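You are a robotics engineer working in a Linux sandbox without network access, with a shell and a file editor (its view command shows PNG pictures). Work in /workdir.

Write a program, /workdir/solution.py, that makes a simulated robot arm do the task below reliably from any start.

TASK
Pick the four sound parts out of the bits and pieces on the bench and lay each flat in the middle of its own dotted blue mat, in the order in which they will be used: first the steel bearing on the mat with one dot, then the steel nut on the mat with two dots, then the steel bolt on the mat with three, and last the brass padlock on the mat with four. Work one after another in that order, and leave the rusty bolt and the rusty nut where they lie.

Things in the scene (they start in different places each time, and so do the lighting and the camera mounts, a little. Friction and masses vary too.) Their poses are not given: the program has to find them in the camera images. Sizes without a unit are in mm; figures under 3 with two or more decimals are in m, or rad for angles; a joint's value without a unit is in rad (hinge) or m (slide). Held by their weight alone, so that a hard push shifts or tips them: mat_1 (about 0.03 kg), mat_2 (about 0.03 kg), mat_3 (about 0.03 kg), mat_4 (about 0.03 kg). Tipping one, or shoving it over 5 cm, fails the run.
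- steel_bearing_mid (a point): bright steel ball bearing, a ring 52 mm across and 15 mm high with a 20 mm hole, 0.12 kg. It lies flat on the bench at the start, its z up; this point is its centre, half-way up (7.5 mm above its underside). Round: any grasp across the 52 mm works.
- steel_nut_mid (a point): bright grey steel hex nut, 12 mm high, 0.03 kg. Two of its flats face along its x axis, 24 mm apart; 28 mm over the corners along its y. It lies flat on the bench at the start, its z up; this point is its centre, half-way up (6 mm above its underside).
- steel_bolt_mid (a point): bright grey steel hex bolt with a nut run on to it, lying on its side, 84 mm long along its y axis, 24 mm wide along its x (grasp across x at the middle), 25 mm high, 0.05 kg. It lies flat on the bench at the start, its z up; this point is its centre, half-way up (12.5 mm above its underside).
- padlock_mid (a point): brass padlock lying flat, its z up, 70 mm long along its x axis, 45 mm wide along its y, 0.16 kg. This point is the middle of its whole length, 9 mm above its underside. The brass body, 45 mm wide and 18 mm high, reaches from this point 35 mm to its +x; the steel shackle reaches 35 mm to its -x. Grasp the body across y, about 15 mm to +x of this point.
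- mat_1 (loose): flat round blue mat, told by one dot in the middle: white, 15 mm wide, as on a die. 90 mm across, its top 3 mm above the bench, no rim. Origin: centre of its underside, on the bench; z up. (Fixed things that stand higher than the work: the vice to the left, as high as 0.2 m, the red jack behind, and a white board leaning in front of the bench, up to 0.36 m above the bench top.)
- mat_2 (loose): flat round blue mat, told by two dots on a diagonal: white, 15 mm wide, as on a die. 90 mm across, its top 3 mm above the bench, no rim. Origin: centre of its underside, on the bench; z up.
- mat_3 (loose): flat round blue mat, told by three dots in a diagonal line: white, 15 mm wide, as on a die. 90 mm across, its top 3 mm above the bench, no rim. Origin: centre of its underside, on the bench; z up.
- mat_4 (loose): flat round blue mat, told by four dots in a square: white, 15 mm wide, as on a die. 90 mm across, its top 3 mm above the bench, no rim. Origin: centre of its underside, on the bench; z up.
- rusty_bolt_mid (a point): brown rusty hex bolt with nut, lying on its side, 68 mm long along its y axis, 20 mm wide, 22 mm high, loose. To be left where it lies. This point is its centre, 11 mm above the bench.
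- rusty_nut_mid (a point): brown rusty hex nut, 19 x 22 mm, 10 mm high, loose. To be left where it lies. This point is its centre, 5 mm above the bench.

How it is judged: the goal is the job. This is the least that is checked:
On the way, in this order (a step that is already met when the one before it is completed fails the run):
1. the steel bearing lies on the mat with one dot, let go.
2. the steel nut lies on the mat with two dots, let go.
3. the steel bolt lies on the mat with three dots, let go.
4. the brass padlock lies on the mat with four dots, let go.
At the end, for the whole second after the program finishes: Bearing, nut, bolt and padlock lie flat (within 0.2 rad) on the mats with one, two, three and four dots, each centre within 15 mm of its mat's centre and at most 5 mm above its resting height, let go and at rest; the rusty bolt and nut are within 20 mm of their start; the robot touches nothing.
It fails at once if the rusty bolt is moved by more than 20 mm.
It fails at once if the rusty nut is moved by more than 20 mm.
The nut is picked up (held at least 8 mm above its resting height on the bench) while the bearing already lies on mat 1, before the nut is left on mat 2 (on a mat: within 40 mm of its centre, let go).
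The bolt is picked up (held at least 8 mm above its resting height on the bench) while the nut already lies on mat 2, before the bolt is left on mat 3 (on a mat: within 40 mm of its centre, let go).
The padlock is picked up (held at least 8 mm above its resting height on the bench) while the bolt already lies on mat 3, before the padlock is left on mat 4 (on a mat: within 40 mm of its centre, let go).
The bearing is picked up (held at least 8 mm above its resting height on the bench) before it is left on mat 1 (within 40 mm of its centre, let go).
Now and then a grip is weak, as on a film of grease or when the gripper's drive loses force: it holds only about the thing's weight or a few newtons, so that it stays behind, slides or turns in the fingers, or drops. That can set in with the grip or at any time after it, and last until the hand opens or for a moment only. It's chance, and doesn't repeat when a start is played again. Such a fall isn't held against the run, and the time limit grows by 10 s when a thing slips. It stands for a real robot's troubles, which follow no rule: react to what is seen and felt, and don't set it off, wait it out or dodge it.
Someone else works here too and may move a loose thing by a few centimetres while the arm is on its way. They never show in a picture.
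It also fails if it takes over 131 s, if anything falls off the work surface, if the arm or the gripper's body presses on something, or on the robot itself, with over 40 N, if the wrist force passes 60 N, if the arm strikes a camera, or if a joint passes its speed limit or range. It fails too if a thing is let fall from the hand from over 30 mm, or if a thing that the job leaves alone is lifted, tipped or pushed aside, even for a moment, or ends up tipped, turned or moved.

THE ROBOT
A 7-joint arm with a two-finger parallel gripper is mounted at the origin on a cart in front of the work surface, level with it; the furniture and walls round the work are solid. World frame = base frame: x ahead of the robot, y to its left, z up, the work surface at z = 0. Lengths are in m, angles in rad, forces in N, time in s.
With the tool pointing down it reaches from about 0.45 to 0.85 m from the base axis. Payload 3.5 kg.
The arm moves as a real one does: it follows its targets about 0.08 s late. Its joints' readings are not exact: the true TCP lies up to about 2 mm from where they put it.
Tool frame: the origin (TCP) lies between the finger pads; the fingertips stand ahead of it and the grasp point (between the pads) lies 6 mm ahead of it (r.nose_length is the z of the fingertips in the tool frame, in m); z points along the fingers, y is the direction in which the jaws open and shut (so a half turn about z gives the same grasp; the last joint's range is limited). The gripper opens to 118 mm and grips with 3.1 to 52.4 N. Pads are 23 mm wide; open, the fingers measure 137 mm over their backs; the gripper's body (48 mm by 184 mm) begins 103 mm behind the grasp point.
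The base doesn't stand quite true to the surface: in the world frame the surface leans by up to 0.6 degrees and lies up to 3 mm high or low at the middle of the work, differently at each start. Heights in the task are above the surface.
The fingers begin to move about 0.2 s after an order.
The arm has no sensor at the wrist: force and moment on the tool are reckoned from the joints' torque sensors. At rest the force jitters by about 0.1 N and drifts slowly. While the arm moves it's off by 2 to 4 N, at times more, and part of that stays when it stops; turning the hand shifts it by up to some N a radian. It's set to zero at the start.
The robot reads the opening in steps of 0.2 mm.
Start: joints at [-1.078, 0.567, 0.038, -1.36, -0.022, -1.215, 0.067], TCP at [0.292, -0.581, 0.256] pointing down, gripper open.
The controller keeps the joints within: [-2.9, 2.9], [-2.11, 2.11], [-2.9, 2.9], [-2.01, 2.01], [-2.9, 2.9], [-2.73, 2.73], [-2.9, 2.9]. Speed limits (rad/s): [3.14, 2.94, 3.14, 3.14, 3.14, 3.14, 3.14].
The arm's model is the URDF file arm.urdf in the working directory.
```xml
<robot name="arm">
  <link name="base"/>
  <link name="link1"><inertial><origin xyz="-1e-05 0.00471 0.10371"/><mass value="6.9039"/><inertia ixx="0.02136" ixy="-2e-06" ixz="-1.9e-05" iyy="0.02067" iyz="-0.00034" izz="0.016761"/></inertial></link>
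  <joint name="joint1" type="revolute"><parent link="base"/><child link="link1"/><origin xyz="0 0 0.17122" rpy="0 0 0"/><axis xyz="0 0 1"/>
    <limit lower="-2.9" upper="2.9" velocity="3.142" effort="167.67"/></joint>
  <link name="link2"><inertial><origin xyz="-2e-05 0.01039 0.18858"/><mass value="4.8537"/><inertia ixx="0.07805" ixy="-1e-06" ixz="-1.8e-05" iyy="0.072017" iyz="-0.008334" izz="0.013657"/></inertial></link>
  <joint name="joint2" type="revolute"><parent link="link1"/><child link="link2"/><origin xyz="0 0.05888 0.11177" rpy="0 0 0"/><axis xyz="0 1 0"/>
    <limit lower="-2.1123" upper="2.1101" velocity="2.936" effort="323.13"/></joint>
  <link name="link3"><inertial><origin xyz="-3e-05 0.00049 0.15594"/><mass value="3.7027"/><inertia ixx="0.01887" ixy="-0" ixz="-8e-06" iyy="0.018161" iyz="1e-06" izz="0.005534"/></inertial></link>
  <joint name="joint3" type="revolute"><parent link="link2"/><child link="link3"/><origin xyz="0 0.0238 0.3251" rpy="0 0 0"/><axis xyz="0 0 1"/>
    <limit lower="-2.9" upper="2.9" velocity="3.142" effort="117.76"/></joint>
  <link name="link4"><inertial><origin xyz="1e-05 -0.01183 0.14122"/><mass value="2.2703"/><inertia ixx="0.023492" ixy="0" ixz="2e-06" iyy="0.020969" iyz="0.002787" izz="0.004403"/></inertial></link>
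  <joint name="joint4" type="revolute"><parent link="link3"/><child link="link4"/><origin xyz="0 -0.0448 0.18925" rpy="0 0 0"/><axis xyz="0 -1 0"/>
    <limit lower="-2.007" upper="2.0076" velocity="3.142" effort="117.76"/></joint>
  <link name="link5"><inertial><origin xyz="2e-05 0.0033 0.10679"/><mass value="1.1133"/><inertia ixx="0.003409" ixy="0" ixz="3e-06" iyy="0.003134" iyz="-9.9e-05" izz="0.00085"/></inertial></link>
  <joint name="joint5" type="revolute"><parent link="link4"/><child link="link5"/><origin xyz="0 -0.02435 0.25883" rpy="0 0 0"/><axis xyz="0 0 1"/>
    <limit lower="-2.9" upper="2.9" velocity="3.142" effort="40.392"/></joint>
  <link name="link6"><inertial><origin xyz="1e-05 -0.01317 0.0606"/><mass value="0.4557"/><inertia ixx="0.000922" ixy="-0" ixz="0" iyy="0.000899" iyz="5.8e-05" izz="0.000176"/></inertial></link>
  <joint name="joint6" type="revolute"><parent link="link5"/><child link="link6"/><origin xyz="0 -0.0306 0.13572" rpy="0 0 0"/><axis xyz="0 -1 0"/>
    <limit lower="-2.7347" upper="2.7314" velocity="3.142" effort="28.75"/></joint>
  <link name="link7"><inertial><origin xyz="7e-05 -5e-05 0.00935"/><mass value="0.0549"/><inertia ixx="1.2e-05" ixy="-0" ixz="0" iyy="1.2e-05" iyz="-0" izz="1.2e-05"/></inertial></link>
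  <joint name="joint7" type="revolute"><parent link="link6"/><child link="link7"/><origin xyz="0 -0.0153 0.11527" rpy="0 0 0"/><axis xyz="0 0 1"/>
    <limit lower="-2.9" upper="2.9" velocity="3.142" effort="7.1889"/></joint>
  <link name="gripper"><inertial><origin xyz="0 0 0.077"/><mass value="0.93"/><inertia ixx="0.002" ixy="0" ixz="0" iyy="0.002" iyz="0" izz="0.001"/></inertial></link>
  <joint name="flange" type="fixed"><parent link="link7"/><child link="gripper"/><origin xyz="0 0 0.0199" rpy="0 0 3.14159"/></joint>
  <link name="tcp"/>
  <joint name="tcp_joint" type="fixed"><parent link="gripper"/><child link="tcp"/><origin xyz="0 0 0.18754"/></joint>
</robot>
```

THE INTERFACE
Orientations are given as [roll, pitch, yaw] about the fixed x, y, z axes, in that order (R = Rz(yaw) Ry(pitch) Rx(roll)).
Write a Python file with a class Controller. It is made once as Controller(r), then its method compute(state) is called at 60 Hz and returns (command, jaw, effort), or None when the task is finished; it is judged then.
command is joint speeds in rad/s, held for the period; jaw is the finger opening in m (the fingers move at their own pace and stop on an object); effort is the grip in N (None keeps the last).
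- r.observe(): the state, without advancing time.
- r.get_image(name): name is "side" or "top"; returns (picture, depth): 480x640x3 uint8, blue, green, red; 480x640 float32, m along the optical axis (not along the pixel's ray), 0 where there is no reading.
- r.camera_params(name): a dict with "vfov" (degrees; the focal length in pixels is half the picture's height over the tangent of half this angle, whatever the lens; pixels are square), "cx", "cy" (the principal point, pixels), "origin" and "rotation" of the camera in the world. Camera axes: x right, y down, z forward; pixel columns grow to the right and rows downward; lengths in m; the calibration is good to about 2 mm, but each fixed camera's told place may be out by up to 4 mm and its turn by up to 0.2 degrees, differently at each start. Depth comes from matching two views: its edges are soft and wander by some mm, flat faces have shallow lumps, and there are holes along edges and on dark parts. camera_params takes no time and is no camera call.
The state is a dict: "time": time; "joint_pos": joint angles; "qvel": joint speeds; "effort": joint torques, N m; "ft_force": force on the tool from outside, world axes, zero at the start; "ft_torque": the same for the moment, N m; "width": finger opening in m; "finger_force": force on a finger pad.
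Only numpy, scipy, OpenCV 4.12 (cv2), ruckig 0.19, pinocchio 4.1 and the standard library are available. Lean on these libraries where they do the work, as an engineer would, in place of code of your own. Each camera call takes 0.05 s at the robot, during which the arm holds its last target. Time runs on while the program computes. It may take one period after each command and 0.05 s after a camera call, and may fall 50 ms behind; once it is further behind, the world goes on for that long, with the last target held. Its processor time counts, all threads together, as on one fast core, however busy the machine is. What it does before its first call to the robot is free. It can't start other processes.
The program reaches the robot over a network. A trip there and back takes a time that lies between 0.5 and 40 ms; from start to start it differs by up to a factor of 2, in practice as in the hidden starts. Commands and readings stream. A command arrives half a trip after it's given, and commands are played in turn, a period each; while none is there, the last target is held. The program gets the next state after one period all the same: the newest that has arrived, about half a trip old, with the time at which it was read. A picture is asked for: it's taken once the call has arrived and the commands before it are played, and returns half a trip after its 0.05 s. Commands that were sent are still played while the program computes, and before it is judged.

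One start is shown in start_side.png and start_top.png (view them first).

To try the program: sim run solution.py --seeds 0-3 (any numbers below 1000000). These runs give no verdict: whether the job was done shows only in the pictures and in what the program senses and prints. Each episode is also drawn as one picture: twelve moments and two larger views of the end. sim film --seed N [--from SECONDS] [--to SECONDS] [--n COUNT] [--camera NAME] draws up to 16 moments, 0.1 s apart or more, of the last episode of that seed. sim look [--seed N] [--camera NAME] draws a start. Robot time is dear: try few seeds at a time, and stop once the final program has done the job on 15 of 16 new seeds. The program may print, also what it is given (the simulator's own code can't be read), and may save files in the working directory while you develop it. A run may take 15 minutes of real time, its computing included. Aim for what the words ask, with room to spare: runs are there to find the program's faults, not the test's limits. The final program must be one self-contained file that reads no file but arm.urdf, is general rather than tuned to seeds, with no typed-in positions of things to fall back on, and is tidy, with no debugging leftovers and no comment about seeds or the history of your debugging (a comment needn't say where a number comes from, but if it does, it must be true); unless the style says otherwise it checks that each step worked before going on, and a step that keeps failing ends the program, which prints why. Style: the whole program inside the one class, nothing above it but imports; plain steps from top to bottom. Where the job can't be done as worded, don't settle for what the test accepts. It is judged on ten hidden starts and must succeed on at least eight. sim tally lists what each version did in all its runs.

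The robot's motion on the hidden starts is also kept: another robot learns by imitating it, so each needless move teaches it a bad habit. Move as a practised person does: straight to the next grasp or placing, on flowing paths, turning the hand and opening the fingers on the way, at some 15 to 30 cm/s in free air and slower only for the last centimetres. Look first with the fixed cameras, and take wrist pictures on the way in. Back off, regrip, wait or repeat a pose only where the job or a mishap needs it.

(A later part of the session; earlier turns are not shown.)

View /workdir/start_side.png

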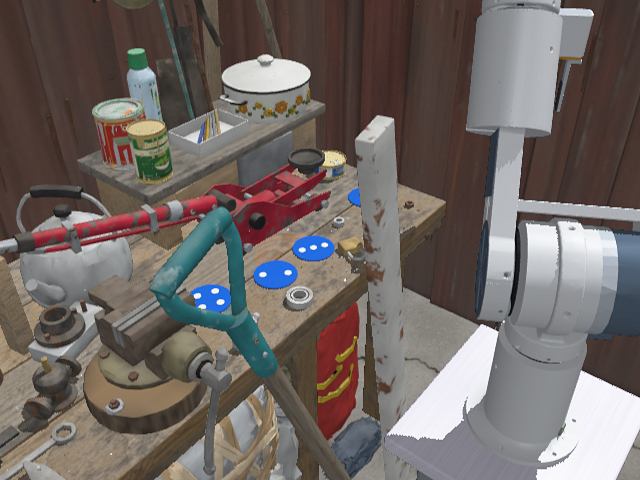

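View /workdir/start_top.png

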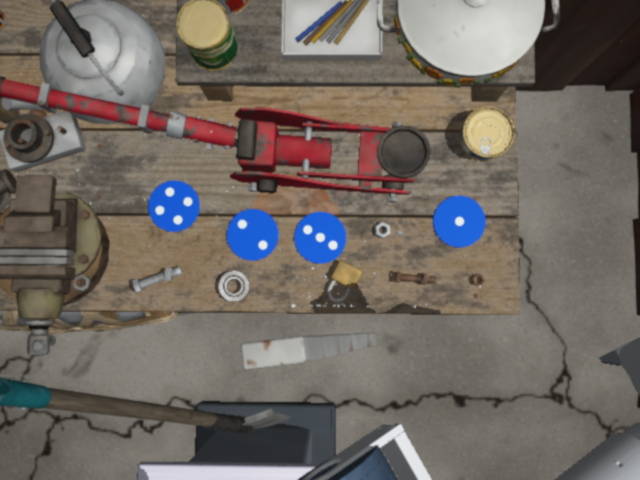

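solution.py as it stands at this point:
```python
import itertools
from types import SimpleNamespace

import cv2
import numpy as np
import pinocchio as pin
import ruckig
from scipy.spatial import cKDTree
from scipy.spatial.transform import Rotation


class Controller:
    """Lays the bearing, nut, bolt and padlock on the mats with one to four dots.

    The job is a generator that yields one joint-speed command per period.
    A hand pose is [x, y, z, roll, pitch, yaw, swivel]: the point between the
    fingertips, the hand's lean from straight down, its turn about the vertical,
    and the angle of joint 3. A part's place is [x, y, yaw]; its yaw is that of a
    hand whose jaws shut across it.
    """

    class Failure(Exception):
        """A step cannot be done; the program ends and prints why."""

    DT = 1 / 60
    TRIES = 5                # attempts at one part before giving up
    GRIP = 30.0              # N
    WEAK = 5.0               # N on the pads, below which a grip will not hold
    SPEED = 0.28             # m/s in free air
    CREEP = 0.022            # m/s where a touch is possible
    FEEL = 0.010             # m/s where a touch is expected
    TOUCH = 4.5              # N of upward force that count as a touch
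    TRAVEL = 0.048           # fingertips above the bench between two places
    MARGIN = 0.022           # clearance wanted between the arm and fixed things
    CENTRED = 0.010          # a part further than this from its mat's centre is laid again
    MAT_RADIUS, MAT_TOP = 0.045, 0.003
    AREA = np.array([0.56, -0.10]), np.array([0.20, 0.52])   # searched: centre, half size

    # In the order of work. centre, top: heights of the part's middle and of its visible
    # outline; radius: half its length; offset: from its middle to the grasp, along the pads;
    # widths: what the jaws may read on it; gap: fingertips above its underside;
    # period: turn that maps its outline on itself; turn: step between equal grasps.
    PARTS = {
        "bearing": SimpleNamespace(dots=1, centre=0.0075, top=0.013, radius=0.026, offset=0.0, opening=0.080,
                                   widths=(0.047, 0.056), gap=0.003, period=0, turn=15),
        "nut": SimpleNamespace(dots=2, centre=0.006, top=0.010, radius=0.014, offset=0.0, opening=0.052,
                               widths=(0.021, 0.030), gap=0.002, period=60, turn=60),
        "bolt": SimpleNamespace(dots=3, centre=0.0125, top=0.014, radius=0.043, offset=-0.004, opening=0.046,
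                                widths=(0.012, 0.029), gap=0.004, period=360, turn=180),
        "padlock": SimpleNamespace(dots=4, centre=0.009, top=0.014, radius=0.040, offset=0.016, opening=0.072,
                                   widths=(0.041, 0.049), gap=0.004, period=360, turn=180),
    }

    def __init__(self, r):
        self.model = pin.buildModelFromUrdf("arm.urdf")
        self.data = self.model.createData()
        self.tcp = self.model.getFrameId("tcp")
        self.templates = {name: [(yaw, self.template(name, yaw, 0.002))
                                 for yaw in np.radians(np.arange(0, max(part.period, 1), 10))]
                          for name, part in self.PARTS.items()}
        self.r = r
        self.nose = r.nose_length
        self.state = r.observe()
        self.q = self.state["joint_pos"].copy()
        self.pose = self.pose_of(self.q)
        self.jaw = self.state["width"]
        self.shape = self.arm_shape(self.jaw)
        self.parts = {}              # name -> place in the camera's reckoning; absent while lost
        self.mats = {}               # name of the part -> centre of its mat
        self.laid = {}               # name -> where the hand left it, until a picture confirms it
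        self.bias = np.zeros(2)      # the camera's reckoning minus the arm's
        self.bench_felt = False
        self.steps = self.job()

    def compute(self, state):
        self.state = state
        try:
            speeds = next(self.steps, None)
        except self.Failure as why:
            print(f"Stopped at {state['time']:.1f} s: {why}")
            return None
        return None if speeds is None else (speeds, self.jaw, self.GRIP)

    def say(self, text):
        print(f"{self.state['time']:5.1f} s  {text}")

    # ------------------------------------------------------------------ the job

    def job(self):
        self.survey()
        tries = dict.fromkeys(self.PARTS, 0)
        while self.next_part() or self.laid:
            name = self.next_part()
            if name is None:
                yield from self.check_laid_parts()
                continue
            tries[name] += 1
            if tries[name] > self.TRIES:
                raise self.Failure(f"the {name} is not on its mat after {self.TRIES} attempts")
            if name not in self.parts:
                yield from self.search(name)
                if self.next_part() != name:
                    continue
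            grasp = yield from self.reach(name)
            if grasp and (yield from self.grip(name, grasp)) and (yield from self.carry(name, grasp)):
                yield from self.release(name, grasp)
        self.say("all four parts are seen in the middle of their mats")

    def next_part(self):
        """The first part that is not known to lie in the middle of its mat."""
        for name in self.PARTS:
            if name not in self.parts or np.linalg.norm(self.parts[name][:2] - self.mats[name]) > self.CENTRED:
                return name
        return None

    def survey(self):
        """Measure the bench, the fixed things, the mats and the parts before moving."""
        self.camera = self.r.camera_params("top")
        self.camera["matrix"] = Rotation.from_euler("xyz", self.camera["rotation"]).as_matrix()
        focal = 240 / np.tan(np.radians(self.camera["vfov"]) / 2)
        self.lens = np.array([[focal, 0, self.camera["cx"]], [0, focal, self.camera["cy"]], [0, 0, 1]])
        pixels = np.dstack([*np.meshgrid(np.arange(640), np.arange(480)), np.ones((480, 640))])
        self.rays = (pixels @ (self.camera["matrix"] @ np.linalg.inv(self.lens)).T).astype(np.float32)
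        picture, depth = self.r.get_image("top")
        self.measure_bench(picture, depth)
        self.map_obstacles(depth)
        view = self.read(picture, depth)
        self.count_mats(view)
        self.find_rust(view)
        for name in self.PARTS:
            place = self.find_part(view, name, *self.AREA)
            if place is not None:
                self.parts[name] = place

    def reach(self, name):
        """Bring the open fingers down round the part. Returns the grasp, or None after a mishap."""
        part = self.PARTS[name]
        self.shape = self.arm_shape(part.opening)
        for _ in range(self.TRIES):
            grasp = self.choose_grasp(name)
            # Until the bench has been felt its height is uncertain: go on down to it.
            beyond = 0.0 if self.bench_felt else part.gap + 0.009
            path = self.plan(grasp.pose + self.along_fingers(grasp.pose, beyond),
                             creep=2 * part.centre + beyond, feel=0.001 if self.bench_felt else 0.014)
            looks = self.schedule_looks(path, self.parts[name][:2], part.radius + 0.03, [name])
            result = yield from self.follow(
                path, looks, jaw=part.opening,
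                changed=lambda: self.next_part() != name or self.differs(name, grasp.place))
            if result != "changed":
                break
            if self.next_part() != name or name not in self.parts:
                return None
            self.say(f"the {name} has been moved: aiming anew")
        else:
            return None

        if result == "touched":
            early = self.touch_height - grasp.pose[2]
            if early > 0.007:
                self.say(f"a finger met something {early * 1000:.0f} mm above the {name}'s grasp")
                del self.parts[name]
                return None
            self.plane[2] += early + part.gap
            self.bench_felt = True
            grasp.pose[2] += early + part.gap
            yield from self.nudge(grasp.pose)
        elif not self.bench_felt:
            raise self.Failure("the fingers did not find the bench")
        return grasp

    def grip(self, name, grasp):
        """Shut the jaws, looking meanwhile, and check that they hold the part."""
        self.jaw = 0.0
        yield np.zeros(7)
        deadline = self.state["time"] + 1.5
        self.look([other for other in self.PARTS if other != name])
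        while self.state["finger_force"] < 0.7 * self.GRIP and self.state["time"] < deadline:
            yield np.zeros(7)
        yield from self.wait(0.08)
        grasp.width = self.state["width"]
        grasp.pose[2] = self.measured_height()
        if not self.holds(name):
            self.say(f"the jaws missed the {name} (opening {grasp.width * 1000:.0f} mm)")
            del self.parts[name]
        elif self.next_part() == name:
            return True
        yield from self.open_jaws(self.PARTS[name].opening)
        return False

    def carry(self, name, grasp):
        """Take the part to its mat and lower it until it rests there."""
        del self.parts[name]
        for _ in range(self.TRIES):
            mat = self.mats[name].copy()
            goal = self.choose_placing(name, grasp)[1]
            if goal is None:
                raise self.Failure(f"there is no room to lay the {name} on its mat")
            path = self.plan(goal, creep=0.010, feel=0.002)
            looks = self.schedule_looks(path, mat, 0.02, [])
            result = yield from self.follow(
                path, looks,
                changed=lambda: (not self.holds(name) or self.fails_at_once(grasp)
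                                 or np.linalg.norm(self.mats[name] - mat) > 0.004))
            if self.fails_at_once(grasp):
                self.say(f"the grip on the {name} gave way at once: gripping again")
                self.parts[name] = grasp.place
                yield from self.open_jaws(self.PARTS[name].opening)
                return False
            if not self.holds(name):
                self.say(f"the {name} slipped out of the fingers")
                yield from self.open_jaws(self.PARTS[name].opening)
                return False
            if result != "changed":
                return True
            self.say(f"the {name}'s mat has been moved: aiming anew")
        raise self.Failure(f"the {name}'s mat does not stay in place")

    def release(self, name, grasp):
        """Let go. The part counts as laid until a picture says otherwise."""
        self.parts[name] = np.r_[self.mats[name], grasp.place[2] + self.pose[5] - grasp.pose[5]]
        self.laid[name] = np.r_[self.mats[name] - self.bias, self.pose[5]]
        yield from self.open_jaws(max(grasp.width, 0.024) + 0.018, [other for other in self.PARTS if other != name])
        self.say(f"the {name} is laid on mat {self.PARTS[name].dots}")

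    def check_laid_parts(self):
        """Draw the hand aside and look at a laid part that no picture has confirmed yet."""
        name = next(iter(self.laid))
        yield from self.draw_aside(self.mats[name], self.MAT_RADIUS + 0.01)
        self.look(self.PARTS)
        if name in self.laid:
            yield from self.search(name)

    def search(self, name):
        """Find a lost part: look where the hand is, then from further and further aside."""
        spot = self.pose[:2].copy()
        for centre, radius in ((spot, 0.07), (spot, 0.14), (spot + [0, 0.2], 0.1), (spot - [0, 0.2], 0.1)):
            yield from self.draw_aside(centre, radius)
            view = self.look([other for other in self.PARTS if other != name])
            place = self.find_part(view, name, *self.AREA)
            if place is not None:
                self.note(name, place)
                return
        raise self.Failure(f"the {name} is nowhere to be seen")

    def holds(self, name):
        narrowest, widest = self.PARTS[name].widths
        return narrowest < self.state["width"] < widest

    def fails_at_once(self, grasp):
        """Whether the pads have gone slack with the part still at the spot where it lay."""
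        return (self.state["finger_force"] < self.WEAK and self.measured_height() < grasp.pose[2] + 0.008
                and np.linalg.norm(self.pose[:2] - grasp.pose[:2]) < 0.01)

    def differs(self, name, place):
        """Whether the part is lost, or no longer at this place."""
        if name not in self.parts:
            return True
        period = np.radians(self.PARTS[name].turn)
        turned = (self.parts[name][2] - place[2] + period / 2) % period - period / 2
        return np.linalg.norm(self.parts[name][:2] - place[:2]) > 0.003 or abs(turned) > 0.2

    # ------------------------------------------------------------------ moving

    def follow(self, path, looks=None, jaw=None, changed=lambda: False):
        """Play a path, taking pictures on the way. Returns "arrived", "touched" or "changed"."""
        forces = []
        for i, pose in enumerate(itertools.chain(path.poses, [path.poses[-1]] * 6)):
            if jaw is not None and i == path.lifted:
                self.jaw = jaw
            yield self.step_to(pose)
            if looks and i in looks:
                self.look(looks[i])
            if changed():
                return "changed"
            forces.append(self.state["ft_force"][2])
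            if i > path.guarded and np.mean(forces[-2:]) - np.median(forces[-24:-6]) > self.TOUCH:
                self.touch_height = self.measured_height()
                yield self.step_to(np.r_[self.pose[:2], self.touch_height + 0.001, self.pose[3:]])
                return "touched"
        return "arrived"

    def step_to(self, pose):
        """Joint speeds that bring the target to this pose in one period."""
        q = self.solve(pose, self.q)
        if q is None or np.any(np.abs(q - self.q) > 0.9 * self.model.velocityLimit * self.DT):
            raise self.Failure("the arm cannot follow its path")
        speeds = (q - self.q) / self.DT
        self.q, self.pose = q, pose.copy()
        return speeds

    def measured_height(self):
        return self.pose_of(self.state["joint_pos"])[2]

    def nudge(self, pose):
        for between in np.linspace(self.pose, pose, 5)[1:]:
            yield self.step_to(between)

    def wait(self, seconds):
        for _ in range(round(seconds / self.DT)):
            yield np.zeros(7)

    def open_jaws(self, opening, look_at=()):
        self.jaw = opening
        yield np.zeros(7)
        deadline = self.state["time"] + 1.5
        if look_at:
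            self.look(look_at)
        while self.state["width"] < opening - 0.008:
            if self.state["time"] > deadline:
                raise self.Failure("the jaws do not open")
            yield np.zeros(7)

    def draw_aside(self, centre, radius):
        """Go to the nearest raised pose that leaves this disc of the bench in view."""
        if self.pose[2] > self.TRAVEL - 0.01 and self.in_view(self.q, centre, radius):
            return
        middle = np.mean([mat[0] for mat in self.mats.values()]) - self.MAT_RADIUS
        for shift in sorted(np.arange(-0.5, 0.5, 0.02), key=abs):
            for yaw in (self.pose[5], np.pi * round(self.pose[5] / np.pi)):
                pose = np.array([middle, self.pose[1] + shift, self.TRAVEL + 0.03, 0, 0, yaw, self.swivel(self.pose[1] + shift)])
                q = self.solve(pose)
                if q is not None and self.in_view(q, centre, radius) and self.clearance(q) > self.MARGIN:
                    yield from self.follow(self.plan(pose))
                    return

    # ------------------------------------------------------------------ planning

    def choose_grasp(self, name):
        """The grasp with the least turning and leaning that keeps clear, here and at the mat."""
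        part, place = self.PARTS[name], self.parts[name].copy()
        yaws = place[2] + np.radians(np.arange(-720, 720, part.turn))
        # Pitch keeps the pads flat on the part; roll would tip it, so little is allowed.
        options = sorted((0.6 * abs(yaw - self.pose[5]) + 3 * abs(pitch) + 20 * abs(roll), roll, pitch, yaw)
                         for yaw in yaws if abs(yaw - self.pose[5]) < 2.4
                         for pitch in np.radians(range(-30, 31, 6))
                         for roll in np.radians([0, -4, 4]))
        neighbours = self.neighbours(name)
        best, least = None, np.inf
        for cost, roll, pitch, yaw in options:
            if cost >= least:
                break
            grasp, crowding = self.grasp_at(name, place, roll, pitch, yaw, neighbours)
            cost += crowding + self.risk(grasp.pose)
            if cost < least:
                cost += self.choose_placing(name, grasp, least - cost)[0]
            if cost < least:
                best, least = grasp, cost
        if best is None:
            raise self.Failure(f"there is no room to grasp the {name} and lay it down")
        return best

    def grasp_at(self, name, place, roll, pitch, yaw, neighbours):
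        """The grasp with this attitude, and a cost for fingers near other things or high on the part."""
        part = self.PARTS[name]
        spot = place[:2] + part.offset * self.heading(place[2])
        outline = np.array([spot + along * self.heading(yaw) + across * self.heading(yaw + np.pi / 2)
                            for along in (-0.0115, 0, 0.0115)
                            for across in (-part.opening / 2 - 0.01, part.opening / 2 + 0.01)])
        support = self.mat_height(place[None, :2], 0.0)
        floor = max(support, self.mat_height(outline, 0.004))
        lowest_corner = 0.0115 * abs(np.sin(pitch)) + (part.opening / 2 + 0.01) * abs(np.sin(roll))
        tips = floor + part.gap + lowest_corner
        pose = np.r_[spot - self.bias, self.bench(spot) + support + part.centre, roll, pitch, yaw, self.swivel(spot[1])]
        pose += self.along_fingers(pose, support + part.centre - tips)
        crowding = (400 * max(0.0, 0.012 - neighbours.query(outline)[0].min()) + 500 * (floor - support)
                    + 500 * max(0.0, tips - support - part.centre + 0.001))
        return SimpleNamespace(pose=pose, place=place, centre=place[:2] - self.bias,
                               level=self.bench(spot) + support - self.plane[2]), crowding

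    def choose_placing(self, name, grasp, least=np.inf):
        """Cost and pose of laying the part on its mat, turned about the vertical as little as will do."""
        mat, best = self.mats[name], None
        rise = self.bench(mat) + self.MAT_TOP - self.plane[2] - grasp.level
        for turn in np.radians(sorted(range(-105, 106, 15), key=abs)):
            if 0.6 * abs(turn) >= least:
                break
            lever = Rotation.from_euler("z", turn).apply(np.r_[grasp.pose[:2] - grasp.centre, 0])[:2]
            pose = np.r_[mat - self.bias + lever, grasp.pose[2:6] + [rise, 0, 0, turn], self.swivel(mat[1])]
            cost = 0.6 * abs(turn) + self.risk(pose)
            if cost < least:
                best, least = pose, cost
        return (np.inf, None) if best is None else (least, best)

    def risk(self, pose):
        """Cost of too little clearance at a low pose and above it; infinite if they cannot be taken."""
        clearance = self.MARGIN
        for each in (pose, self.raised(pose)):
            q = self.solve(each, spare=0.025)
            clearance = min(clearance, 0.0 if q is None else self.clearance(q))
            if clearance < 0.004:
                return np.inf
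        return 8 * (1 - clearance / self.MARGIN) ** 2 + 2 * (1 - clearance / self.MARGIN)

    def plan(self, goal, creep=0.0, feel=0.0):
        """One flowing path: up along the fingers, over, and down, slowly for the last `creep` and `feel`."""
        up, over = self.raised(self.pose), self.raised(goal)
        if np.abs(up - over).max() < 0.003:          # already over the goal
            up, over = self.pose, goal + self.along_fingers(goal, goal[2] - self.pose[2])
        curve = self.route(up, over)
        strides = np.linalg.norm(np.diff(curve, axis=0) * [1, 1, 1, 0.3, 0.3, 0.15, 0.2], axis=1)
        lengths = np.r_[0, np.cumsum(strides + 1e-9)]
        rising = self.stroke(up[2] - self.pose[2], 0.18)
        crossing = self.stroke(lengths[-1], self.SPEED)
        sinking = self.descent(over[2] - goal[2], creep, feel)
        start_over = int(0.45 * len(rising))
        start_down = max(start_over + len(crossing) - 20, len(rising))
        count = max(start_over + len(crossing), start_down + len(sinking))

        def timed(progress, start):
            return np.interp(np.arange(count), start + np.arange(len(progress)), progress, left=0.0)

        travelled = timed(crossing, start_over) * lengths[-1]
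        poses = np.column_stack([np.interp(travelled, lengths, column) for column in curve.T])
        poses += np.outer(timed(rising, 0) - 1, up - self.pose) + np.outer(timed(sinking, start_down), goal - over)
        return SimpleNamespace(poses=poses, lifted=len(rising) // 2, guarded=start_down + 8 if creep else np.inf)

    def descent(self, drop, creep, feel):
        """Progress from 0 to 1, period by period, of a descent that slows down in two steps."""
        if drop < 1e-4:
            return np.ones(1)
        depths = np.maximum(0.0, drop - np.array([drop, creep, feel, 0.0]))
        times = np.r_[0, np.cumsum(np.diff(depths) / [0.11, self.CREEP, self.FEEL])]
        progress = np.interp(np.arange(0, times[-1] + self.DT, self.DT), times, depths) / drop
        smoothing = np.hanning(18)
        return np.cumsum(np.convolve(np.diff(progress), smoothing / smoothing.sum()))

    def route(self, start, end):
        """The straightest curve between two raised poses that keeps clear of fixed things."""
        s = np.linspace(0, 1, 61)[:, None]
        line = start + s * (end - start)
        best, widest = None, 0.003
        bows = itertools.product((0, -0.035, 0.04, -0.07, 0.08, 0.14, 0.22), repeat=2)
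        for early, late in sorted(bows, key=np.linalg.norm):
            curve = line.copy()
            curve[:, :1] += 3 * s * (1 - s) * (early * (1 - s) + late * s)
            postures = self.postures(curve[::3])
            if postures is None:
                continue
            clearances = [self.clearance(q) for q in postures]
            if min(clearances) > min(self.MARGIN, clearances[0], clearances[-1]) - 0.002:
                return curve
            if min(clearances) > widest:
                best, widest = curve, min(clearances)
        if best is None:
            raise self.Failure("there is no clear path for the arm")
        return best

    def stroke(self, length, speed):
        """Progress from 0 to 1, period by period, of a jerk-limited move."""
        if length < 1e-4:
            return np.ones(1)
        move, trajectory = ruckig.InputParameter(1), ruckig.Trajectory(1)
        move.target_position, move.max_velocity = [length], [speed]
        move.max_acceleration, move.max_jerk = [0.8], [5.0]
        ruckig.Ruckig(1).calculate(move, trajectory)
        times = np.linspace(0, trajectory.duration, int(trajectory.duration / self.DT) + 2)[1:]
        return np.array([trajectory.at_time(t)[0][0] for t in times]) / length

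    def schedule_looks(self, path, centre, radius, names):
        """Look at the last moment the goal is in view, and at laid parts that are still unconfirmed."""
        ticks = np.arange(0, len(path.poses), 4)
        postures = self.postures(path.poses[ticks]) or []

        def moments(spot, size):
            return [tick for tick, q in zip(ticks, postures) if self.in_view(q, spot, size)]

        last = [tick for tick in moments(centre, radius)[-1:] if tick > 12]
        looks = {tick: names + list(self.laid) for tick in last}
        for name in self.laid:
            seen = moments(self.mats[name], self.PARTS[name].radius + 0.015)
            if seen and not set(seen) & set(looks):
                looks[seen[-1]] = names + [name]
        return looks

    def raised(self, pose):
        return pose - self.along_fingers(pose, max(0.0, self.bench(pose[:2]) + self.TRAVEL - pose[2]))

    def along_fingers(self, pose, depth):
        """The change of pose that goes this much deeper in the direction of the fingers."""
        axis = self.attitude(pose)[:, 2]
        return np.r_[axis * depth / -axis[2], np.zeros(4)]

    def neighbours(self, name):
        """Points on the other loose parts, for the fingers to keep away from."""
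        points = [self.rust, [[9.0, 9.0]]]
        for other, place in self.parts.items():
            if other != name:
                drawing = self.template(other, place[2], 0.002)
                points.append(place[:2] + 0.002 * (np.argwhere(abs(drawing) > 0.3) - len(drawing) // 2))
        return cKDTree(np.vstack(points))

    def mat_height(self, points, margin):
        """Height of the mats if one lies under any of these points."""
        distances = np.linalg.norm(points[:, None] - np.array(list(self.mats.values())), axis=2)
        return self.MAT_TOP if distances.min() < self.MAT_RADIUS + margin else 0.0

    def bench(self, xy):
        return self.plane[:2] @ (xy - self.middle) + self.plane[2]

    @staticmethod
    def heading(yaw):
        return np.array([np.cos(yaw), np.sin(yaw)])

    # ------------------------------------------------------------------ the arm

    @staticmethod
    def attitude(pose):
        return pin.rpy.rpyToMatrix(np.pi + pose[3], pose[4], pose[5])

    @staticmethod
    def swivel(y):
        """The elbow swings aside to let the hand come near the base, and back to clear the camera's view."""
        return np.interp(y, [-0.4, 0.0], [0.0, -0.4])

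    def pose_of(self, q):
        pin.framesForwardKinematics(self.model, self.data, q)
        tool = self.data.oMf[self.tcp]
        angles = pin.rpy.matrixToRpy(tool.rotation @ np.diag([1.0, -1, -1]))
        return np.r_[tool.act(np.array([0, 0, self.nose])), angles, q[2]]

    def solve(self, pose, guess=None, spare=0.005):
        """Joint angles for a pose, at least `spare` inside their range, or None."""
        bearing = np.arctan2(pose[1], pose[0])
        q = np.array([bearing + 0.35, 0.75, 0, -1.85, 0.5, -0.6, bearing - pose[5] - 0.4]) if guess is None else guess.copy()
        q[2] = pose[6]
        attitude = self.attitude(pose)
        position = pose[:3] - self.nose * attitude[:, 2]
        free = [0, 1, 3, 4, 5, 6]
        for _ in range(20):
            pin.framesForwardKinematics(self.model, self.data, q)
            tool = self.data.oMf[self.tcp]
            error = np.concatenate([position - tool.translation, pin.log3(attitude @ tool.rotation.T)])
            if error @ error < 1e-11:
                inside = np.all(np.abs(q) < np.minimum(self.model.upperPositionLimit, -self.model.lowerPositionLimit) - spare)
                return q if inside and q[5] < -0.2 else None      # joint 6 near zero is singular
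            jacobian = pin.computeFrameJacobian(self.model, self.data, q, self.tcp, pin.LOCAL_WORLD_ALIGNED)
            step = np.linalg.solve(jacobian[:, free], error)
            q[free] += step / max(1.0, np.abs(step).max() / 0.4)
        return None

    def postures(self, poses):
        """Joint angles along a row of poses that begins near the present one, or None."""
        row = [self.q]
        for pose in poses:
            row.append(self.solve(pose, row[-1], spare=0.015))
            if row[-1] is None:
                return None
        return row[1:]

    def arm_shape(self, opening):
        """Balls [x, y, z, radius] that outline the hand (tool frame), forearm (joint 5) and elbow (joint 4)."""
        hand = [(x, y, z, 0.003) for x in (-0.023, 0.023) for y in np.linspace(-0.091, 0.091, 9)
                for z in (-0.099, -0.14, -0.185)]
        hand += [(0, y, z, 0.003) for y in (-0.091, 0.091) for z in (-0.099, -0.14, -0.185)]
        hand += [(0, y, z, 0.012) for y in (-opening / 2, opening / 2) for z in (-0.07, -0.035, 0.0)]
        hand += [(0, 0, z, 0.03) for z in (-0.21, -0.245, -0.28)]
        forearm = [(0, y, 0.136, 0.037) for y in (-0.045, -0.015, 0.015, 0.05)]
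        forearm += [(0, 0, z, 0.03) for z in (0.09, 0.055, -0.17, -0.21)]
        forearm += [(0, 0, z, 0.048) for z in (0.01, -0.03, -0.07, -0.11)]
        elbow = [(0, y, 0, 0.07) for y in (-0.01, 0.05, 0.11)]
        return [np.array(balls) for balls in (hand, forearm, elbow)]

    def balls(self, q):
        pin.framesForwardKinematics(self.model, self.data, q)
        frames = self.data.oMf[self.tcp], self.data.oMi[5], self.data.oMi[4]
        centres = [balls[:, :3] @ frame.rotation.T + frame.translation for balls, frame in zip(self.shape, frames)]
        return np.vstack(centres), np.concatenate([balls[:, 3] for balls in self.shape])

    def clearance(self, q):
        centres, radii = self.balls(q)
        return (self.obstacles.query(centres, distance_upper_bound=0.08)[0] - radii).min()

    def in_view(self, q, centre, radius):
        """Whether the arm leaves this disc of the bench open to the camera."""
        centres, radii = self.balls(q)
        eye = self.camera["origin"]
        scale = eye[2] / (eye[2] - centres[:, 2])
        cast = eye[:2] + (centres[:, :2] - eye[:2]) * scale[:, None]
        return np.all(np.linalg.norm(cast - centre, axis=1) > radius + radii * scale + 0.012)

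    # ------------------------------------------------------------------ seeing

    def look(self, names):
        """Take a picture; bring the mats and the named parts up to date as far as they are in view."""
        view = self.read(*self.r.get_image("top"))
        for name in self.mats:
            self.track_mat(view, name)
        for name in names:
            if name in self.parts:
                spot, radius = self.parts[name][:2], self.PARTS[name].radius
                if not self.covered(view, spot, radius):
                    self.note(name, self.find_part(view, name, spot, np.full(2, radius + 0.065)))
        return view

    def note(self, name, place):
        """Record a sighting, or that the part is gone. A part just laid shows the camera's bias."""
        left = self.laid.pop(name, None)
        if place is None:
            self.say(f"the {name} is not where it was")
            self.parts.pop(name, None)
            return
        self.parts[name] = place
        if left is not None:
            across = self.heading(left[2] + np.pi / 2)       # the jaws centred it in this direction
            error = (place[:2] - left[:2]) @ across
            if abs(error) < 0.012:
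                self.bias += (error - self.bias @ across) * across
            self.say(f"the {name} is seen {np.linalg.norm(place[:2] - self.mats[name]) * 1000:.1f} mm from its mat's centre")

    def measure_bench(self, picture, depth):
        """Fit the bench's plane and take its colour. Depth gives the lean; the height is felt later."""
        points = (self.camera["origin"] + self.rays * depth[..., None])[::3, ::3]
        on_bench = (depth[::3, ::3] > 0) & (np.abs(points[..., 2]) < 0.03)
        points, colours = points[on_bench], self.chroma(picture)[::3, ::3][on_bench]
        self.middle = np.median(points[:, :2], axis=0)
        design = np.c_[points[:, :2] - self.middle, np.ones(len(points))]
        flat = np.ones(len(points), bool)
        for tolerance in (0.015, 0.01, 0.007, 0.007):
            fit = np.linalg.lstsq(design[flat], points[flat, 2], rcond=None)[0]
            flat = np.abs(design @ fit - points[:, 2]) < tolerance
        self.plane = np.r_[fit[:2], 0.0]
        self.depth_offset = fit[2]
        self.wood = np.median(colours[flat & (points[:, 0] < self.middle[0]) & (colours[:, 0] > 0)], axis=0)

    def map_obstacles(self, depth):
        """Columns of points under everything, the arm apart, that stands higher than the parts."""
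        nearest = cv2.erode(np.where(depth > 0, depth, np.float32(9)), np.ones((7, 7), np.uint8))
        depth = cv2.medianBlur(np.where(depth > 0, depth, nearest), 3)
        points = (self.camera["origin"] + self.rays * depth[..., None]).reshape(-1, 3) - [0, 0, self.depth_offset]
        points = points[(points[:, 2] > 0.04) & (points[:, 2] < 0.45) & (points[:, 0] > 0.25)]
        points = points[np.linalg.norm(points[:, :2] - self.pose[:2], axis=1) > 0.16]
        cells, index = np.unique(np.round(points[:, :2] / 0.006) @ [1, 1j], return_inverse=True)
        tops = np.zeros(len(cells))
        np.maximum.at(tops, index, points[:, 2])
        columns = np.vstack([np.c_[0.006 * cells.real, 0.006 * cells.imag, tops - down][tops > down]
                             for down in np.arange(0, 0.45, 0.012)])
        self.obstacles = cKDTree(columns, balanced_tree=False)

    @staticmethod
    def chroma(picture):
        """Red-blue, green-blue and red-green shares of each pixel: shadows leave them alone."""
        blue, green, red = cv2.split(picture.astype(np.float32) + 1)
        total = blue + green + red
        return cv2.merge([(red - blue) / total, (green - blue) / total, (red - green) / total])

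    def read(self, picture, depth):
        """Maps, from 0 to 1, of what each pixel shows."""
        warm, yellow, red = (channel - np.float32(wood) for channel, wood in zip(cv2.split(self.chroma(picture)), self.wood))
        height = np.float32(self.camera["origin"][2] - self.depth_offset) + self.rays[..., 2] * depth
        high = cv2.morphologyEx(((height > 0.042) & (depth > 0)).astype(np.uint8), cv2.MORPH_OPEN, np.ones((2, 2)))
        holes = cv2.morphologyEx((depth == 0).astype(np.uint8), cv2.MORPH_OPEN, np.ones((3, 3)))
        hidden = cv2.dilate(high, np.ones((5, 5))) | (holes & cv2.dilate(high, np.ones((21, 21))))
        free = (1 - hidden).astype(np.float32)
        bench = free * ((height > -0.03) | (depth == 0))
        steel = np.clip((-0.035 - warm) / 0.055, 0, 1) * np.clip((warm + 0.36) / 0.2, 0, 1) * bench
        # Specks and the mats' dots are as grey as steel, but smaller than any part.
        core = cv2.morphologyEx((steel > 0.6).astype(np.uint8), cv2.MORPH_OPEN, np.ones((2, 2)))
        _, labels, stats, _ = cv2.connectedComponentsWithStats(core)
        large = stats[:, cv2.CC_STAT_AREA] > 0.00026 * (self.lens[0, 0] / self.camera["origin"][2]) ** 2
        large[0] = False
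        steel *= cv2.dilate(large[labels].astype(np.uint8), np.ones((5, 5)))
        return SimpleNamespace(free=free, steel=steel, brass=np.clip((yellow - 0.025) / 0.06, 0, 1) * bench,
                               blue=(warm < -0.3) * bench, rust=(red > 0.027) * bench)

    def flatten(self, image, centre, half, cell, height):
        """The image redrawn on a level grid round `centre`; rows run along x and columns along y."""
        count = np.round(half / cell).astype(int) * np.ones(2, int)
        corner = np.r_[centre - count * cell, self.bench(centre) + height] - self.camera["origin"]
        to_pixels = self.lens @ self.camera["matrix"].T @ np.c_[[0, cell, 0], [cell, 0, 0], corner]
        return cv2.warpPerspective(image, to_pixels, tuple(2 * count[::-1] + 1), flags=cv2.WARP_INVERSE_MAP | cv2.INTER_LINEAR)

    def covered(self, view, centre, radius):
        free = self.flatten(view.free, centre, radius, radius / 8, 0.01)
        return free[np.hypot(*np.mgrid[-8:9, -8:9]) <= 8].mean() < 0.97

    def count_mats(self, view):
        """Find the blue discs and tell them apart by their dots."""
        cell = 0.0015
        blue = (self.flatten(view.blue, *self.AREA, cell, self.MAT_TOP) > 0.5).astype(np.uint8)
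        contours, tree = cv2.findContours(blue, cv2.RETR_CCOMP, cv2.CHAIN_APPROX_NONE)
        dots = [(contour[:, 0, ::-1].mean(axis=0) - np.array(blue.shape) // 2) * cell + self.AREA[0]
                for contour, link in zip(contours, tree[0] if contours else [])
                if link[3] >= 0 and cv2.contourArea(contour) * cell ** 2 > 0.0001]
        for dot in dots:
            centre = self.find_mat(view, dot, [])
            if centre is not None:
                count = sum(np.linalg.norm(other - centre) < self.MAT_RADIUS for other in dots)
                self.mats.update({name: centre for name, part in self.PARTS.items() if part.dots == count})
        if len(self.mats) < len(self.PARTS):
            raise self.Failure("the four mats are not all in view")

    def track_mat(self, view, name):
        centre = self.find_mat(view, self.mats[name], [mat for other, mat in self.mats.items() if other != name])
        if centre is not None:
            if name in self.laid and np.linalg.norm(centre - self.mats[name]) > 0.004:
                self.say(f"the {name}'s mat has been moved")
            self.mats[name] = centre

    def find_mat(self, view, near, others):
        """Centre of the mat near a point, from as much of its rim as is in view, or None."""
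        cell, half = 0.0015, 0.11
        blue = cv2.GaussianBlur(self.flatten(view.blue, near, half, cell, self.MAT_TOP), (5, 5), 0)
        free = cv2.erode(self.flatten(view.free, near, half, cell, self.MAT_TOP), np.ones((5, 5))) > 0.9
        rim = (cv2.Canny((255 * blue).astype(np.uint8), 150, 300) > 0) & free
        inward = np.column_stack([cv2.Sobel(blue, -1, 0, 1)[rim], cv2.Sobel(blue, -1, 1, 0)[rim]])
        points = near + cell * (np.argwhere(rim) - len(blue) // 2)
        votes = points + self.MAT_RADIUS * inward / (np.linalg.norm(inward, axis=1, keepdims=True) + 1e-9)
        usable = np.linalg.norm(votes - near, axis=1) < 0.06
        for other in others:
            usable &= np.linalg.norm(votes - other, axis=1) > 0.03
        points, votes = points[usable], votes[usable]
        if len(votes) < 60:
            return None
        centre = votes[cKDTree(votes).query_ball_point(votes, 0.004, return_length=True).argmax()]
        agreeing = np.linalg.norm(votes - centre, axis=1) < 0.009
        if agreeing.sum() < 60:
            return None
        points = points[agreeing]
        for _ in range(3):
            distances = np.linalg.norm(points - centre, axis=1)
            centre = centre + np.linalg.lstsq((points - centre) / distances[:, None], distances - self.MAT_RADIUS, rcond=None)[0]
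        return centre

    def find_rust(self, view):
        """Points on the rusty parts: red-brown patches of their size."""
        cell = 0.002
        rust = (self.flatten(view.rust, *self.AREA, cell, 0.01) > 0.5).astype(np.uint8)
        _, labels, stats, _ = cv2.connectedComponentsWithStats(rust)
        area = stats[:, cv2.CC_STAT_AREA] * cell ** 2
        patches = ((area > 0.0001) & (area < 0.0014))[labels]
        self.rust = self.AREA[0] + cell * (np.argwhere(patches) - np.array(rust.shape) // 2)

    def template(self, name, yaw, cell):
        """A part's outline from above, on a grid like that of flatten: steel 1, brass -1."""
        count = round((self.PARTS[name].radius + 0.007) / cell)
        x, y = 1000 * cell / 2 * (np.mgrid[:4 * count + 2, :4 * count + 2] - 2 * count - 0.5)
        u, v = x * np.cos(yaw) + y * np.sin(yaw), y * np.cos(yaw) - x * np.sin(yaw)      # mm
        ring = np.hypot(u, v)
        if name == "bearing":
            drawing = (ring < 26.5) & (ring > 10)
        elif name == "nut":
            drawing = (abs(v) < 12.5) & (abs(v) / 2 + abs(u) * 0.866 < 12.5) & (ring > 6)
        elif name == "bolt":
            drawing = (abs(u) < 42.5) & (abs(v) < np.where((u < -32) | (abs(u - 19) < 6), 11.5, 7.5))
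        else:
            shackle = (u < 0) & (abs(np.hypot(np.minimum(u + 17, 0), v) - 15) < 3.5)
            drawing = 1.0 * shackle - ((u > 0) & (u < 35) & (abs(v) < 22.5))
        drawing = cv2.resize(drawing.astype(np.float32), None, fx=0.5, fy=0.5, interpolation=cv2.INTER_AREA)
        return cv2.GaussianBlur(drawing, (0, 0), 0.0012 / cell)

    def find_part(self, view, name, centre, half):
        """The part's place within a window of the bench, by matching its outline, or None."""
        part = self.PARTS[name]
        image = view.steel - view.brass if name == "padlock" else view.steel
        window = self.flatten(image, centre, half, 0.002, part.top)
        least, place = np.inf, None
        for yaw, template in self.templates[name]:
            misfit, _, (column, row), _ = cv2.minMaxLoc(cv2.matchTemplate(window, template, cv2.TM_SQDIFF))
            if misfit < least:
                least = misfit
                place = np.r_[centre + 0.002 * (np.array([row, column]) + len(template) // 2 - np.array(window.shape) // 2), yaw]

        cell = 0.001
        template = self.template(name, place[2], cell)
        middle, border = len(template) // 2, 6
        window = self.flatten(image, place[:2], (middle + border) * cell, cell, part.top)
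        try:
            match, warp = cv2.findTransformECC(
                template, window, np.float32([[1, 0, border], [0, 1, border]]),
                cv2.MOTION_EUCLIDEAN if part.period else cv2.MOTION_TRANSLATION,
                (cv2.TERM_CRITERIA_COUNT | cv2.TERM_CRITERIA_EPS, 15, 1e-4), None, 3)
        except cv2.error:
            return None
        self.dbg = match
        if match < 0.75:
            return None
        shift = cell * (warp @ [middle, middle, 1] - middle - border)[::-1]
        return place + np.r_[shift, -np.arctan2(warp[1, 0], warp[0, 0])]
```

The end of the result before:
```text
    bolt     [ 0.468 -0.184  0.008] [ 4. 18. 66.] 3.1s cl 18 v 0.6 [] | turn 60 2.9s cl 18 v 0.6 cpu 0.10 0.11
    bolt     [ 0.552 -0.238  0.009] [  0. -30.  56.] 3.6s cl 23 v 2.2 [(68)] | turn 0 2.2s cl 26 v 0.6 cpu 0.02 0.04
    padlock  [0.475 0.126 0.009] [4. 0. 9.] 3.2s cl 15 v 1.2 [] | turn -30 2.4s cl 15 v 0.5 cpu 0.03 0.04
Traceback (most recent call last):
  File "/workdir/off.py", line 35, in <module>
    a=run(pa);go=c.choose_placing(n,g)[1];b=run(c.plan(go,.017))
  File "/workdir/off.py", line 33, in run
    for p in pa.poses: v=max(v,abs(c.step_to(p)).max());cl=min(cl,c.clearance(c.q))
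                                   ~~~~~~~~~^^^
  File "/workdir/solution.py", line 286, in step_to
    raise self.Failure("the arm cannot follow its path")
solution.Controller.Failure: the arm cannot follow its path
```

```bash
cd /workdir; python3 - <<'E'
s=open('solution.py').read()
def rep(a,b):
    global s
    assert s.count(a)==1,a
    s=s.replace(a,b)
rep('''        curve = self.route(up, over)
        strides = np.linalg.norm(np.diff(curve, axis=0) * [1, 1, 1, 0.3, 0.3, 0.15, 0.2], axis=1)
        lengths = np.r_[0, np.cumsum(strides + 1e-9)]
''','''        curve, postures = self.route(up, over)
        # A stride is as long as the fingertips' way or, where that takes longer, the busiest joint's.
        strides = np.maximum(np.linalg.norm(np.diff(curve[:, :3], axis=0), axis=1),
                             np.abs(np.diff(postures, axis=0)).max(axis=1) * self.SPEED / self.JOINT_SPEED)
        lengths = np.r_[0, np.cumsum(strides + 1e-9)]
''')
rep('''    CREEP =''','''    JOINT_SPEED = 1.6        # rad/s
    CREEP =''')
rep("self.postures(curve[::3])","self.postures(curve)")
rep("for q in postures]\n            if min","for q in postures[::3]]\n            if min")
rep("                return curve\n","                return curve, postures\n")
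rep("best, widest = curve, min","best, widest = (curve, postures), min")
rep('''keeps clear of fixed things."""''','''keeps clear of fixed things, and its joint angles."""''')
rep("q[5] < -0.2 else None","q[5] < -0.2 - 4 * spare else None")
open('solution.py','w').write(s)
E
python3 off.py v | sed 's/np.int64//g' >o.txt; grep bolt o.txt| cut -c1-130; grep -v -e bolt -e survey o.txt | grep -v '\[ *0\. *0\. ' | cut -c1-130
```

```text
    bolt     [ 0.468 -0.184  0.008] [ 4. 18. 66.] 2.9s cl 18 v 0.8 [] | turn 60 2.8s cl 18 v 0.7 cpu 0.10 0.11
    bolt     [ 0.552 -0.238  0.009] [  0. -30.  56.] 3.7s cl 23 v 1.6 [(68)] | turn 0 2.2s cl 26 v 0.7 cpu 0.02 0.04
    bolt     [ 0.549 -0.254  0.009] [  0. -24. -89.] 3.4s cl 22 v 1.6 [] | turn 15 3.0s cl 22 v 0.7 cpu 0.02 0.04
    bolt     [ 0.459 -0.413  0.004] [  0.   0. -87.] 3.0s cl 36 v 1.6 [] | turn 30 3.2s cl 31 v 0.7 cpu 0.01 0.02
    bolt     [ 0.538 -0.236  0.008] [  0. -30.  71.] 3.4s cl 19 v 1.6 [] | turn -30 3.0s cl 19 v 0.8 cpu 0.10 0.11
    padlock  [0.475 0.126 0.009] [4. 0. 9.] 2.9s cl 15 v 1.6 [] | turn -30 2.4s cl 15 v 0.5 cpu 0.03 0.05
    bearing  [0.454 0.004 0.005] [  0.   6. -30.] 4.1s cl 20 v 0.7 [(104)] | turn 0 2.4s cl 22 v 0.6 cpu 0.02 0.12
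    bearing  [ 0.451 -0.002  0.005] [  0.   6. -30.] 4.1s cl 22 v 0.6 [(100)] | turn 0 2.1s cl 22 v 0.5 cpu 0.01 0.14
    nut      [ 0.458 -0.     0.003] [  0.   6. -27.] 2.7s cl 25 v 1.5 [] | turn 0 2.3s cl 33 v 0.6 cpu 0.01 0.02
Traceback (most recent call last):
  File "/workdir/off.py", line 35, in <module>
    a=run(pa);go=c.choose_placing(n,g)[1];b=run(c.plan(go,.017))
                                                ~~~~~~^^^^^^^^^
  File "/workdir/solution.py", line 400, in plan
    curve, postures = self.route(up, over)
                      ~~~~~~~~~~^^^^^^^^^^
  File "/workdir/solution.py", line 448, in route
    raise self.Failure("there is no clear path for the arm")
solution.Controller.Failure: there is no clear path for the arm
```

```bash
cd /workdir; python3 - <<'E'
s=open('solution.py').read()
def rep(a,b):
    global s
    assert s.count(a)==1,a
    s=s.replace(a,b)
rep("MARGIN = 0.022 ","MARGIN = 0.020 ")
rep("(0.6 * abs(yaw - self.pose[5]) + 3 * abs(pitch) + 20 * abs(roll), roll, pitch, yaw)","(0.6 * abs(yaw - self.pose[5]) + 2 * abs(pitch) + 5 * pitch ** 2 + 13 * abs(roll),\n                          roll, pitch, yaw)")
rep('''            if cost < least:
                best, least = grasp, cost''','''            if cost < least and self.route(self.raised(self.pose), self.raised(grasp.pose)) is not None:
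                best, least = grasp, cost''')
rep('''            if cost < least:
                best, least = pose, cost''','''            if cost < least and self.route(self.raised(grasp.pose), self.raised(pose)) is not None:
                best, least = pose, cost''')
rep('''        curve, postures = self.route(up, over)
''','''        curve = self.route(up, over)
        postures = None if curve is None else self.postures(curve, spare=0.005)
        if postures is None:
            raise self.Failure("there is no clear path for the arm")
''')
a=s.index("    def route(self");b=s.index("    def stroke(self")
s=s[:a]+'''    def route(self, start, end):
        """The straightest curve between two raised poses that keeps clear of fixed things, or None."""
        s = np.linspace(0, 1, 61)[:, None]
        line = start + s * (end - start)
        best, widest = None, 0.003
        bows = itertools.product((0, -0.035, 0.04, -0.07, 0.08, 0.14, 0.22), repeat=2)
        for early, late in sorted(bows, key=np.linalg.norm):
            curve = line.copy()
            curve[:, :1] += 3 * s * (1 - s) * (early * (1 - s) + late * s)
            postures = self.postures(curve[::3], spare=0.012)
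            if postures is None:
                continue
            clearances = [self.clearance(q) for q in postures]
            if min(clearances) > min(self.MARGIN, clearances[0], clearances[-1]) - 0.002:
                return curve
            if min(clearances) > widest:
                best, widest = curve, min(clearances)
        return best

'''+s[b:]
a=s.index("    def postures(self");b=s.index("    def arm_shape(self")
s=s[:a]+'''    def postures(self, poses, spare):
        """Joint angles along a row of poses, or None if the arm cannot take them all."""
        row = [None]
        for pose in poses:
            row.append(self.solve(pose, row[-1], spare))
            if row[-1] is None:
                return None
        return row[1:]

'''+s[b:]
rep("self.postures(path.poses[ticks]) or []","self.postures(path.poses[ticks], spare=0.0) or []")
open('solution.py','w').write(s)
E
python3 off.py v | sed 's/np.int64//g' >o.txt; grep bolt o.txt| cut -c1-130; grep -v -e bolt -e survey o.txt | grep -v '\[ *0\. *0\. ' | cut -c1-130
```

```text
    bolt     [ 0.468 -0.184  0.008] [ 4. 18. 66.] 2.9s cl 18 v 0.8 [] | turn 60 2.8s cl 18 v 0.7 cpu 0.21 0.22
    bolt     [ 0.551 -0.239  0.009] [ -4. -18.  56.] 3.5s cl 20 v 1.6 [(68)] | turn 0 2.2s cl 20 v 0.5 cpu 0.17 0.19
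    bolt     [ 0.549 -0.254  0.009] [  0. -24. -89.] 3.4s cl 22 v 1.6 [] | turn 0 3.0s cl 21 v 0.7 cpu 0.25 0.26
    bolt     [ 0.459 -0.413  0.004] [  0.   0. -87.] 3.0s cl 36 v 1.6 [] | turn 0 3.2s cl 18 v 0.7 cpu 0.02 0.03
    bolt     [ 0.537 -0.238  0.007] [-4. 12. 71.] 2.8s cl 19 v 1.6 [] | turn 30 3.0s cl 19 v 0.6 cpu 0.45 0.46
    bolt     [ 0.547 -0.243  0.01 ] [  4. -18. -92.] 3.3s cl 19 v 1.6 [(84)] | turn -15 2.2s cl 19 v 0.6 cpu 0.18 0.21
    bolt     [ 0.455 -0.182  0.006] [  0.   6. -66.] 3.0s cl 29 v 0.6 [] | turn 15 2.4s cl 23 v 0.6 cpu 0.20 0.21
    bolt     [0.459 0.008 0.005] [   0.   -6. -105.] 2.7s cl 22 v 1.6 [(28)] | turn 0 2.4s cl 32 v 0.7 cpu 0.02 0.03
    bolt     [ 0.46  -0.42   0.005] [  0.   0. -89.] 4.0s cl 21 v 0.7 [(112)] | turn 30 3.2s cl 25 v 0.7 cpu 0.04 0.05
    bolt     [ 0.545 -0.237  0.009] [   4.  -18. -101.] 3.2s cl 22 v 1.6 [] | turn -15 2.2s cl 19 v 0.6 cpu 0.09 0.11
    bolt     [ 0.458 -0.301  0.004] [ 0.  0. 73.] 3.2s cl 31 v 1.6 [] | turn 30 3.3s cl 20 v 0.7 cpu 0.04 0.05
    bolt     [ 0.463 -0.181  0.012] [  -4.  -24. -120.] 3.1s cl 19 v 1.6 [(32)] | turn 0 2.0s cl 19 v 0.6 cpu 0.25 0.27
    bolt     [ 0.552 -0.239  0.008] [  0. -18. -88.] 2.9s cl 14 v 1.6 [(56)] | turn -15 2.1s cl 14 v 0.6 cpu 0.06 0.08
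    bolt     [ 0.453 -0.412  0.003] [  0.   0. -68.] 3.1s cl 21 v 0.6 [(44)] | turn 30 3.7s cl 31 v 0.7 cpu 0.03 0.04
    bolt     [0.466 0.132 0.003] [   0.    0. -120.] 2.9s cl 22 v 1.6 [] | turn -30 2.4s cl 24 v 0.6 cpu 0.04 0.05
    bolt     [0.46  0.135 0.006] [  0.   0. -66.] 2.6s cl 32 v 1.6 [(28)] | turn 0 2.8s cl 25 v 0.7 cpu 0.01 0.03
    bolt     [ 0.459 -0.298  0.002] [  0.   0. -83.] 2.8s cl 28 v 1.0 [(44)] | turn 30 2.8s cl 24 v 0.7 cpu 0.03 0.04
    bolt     [ 0.472 -0.176  0.004] [  0.   6. -74.] 3.2s cl 20 v 0.7 [(64)] | turn 30 2.4s cl 21 v 0.7 cpu 0.19 0.21
    bolt     [ 0.459 -0.005  0.007] [ -4.  -6. -77.] 2.9s cl 14 v 1.6 [] | turn 15 2.0s cl 14 v 0.7 cpu 0.13 0.18
    bolt     [0.46  0.14  0.004] [ 0.  0. 86.] 4.0s cl 26 v 0.7 [] | turn 0 2.8s cl 33 v 0.7 cpu 0.02 0.04
    bolt     [ 0.456 -0.419  0.007] [   0.    0. -106.] 4.0s cl 32 v 0.7 [(112)] | turn 0 2.2s cl 51 v 0.5 cpu 0.02 0.03
    bolt     [0.465 0.015 0.004] [  0.   0. -78.] 2.7s cl 20 v 0.7 [] | turn 0 3.3s cl 18 v 0.7 cpu 0.10 0.12
    bolt     [ 0.539 -0.243  0.008] [  0. -18.  59.] 3.4s cl 20 v 1.6 [(36)] | turn 0 2.1s cl 20 v 0.5 cpu 0.03 0.05
    bolt     [ 0.464 -0.301  0.004] [ 0.  0. 80.] 3.6s cl 27 v 1.4 [(92)] | turn 0 2.3s cl 51 v 0.8 cpu 0.02 0.03
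    padlock  [0.475 0.126 0.009] [4. 0. 9.] 2.9s cl 15 v 1.6 [] | turn -15 2.4s cl 15 v 0.5 cpu 0.06 0.07
    bearing  [0.454 0.004 0.005] [  0.   6. -30.] 4.1s cl 19 v 0.7 [(104)] | turn 0 2.4s cl 22 v 0.6 cpu 0.29 0.34
    bearing  [ 0.451 -0.002  0.005] [  0.   6. -30.] 4.1s cl 22 v 0.6 [(100)] | turn 0 2.1s cl 22 v 0.5 cpu 0.29 0.39
    nut      [ 0.458 -0.     0.003] [  0.   6. -27.] 2.7s cl 25 v 1.5 [] | turn 0 2.3s cl 33 v 0.6 cpu 0.02 0.04
    bearing  [0.447 0.004 0.003] [  0.   6. -30.] 4.1s cl 18 v 0.7 [(100)] | turn -30 3.2s cl 21 v 0.7 cpu 0.32 0.39
    padlock  [ 0.562 -0.241  0.006] [ 0. -6. 19.] 3.1s cl 20 v 1.6 [(44)] | turn 0 2.1s cl 23 v 0.5 cpu 0.05 0.06
    nut      [0.455 0.006 0.004] [  0.   6. -27.] 3.6s cl 20 v 0.7 [(60)] | turn -15 2.4s cl 21 v 0.6 cpu 0.03 0.05
    padlock  [0.485 0.128 0.008] [ 4.  0. -6.] 2.5s cl 19 v 1.4 [] | turn 0 2.4s cl 19 v 0.6 cpu 0.05 0.06
    bearing  [ 0.46  -0.002  0.005] [  0.   6. -30.] 4.1s cl 23 v 0.7 [(100)] | turn 0 2.1s cl 26 v 0.5 cpu 0.27 0.32
    bearing  [ 0.457 -0.009  0.003] [  0.   6. -30.] 4.1s cl 21 v 0.7 [(104)] | turn 0 2.1s cl 32 v 0.5 cpu 0.27 0.32
    padlock  [0.469 0.125 0.005] [  -4.    0. -159.] 3.9s cl 21 v 0.7 [] | turn 0 2.7s cl 19 v 0.6 cpu 0.04 0.06
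    nut      [0.459 0.005 0.003] [  0.   6. -31.] 2.7s cl 29 v 0.5 [(36)] | turn 0 2.1s cl 29 v 0.5 cpu 0.02 0.03
```

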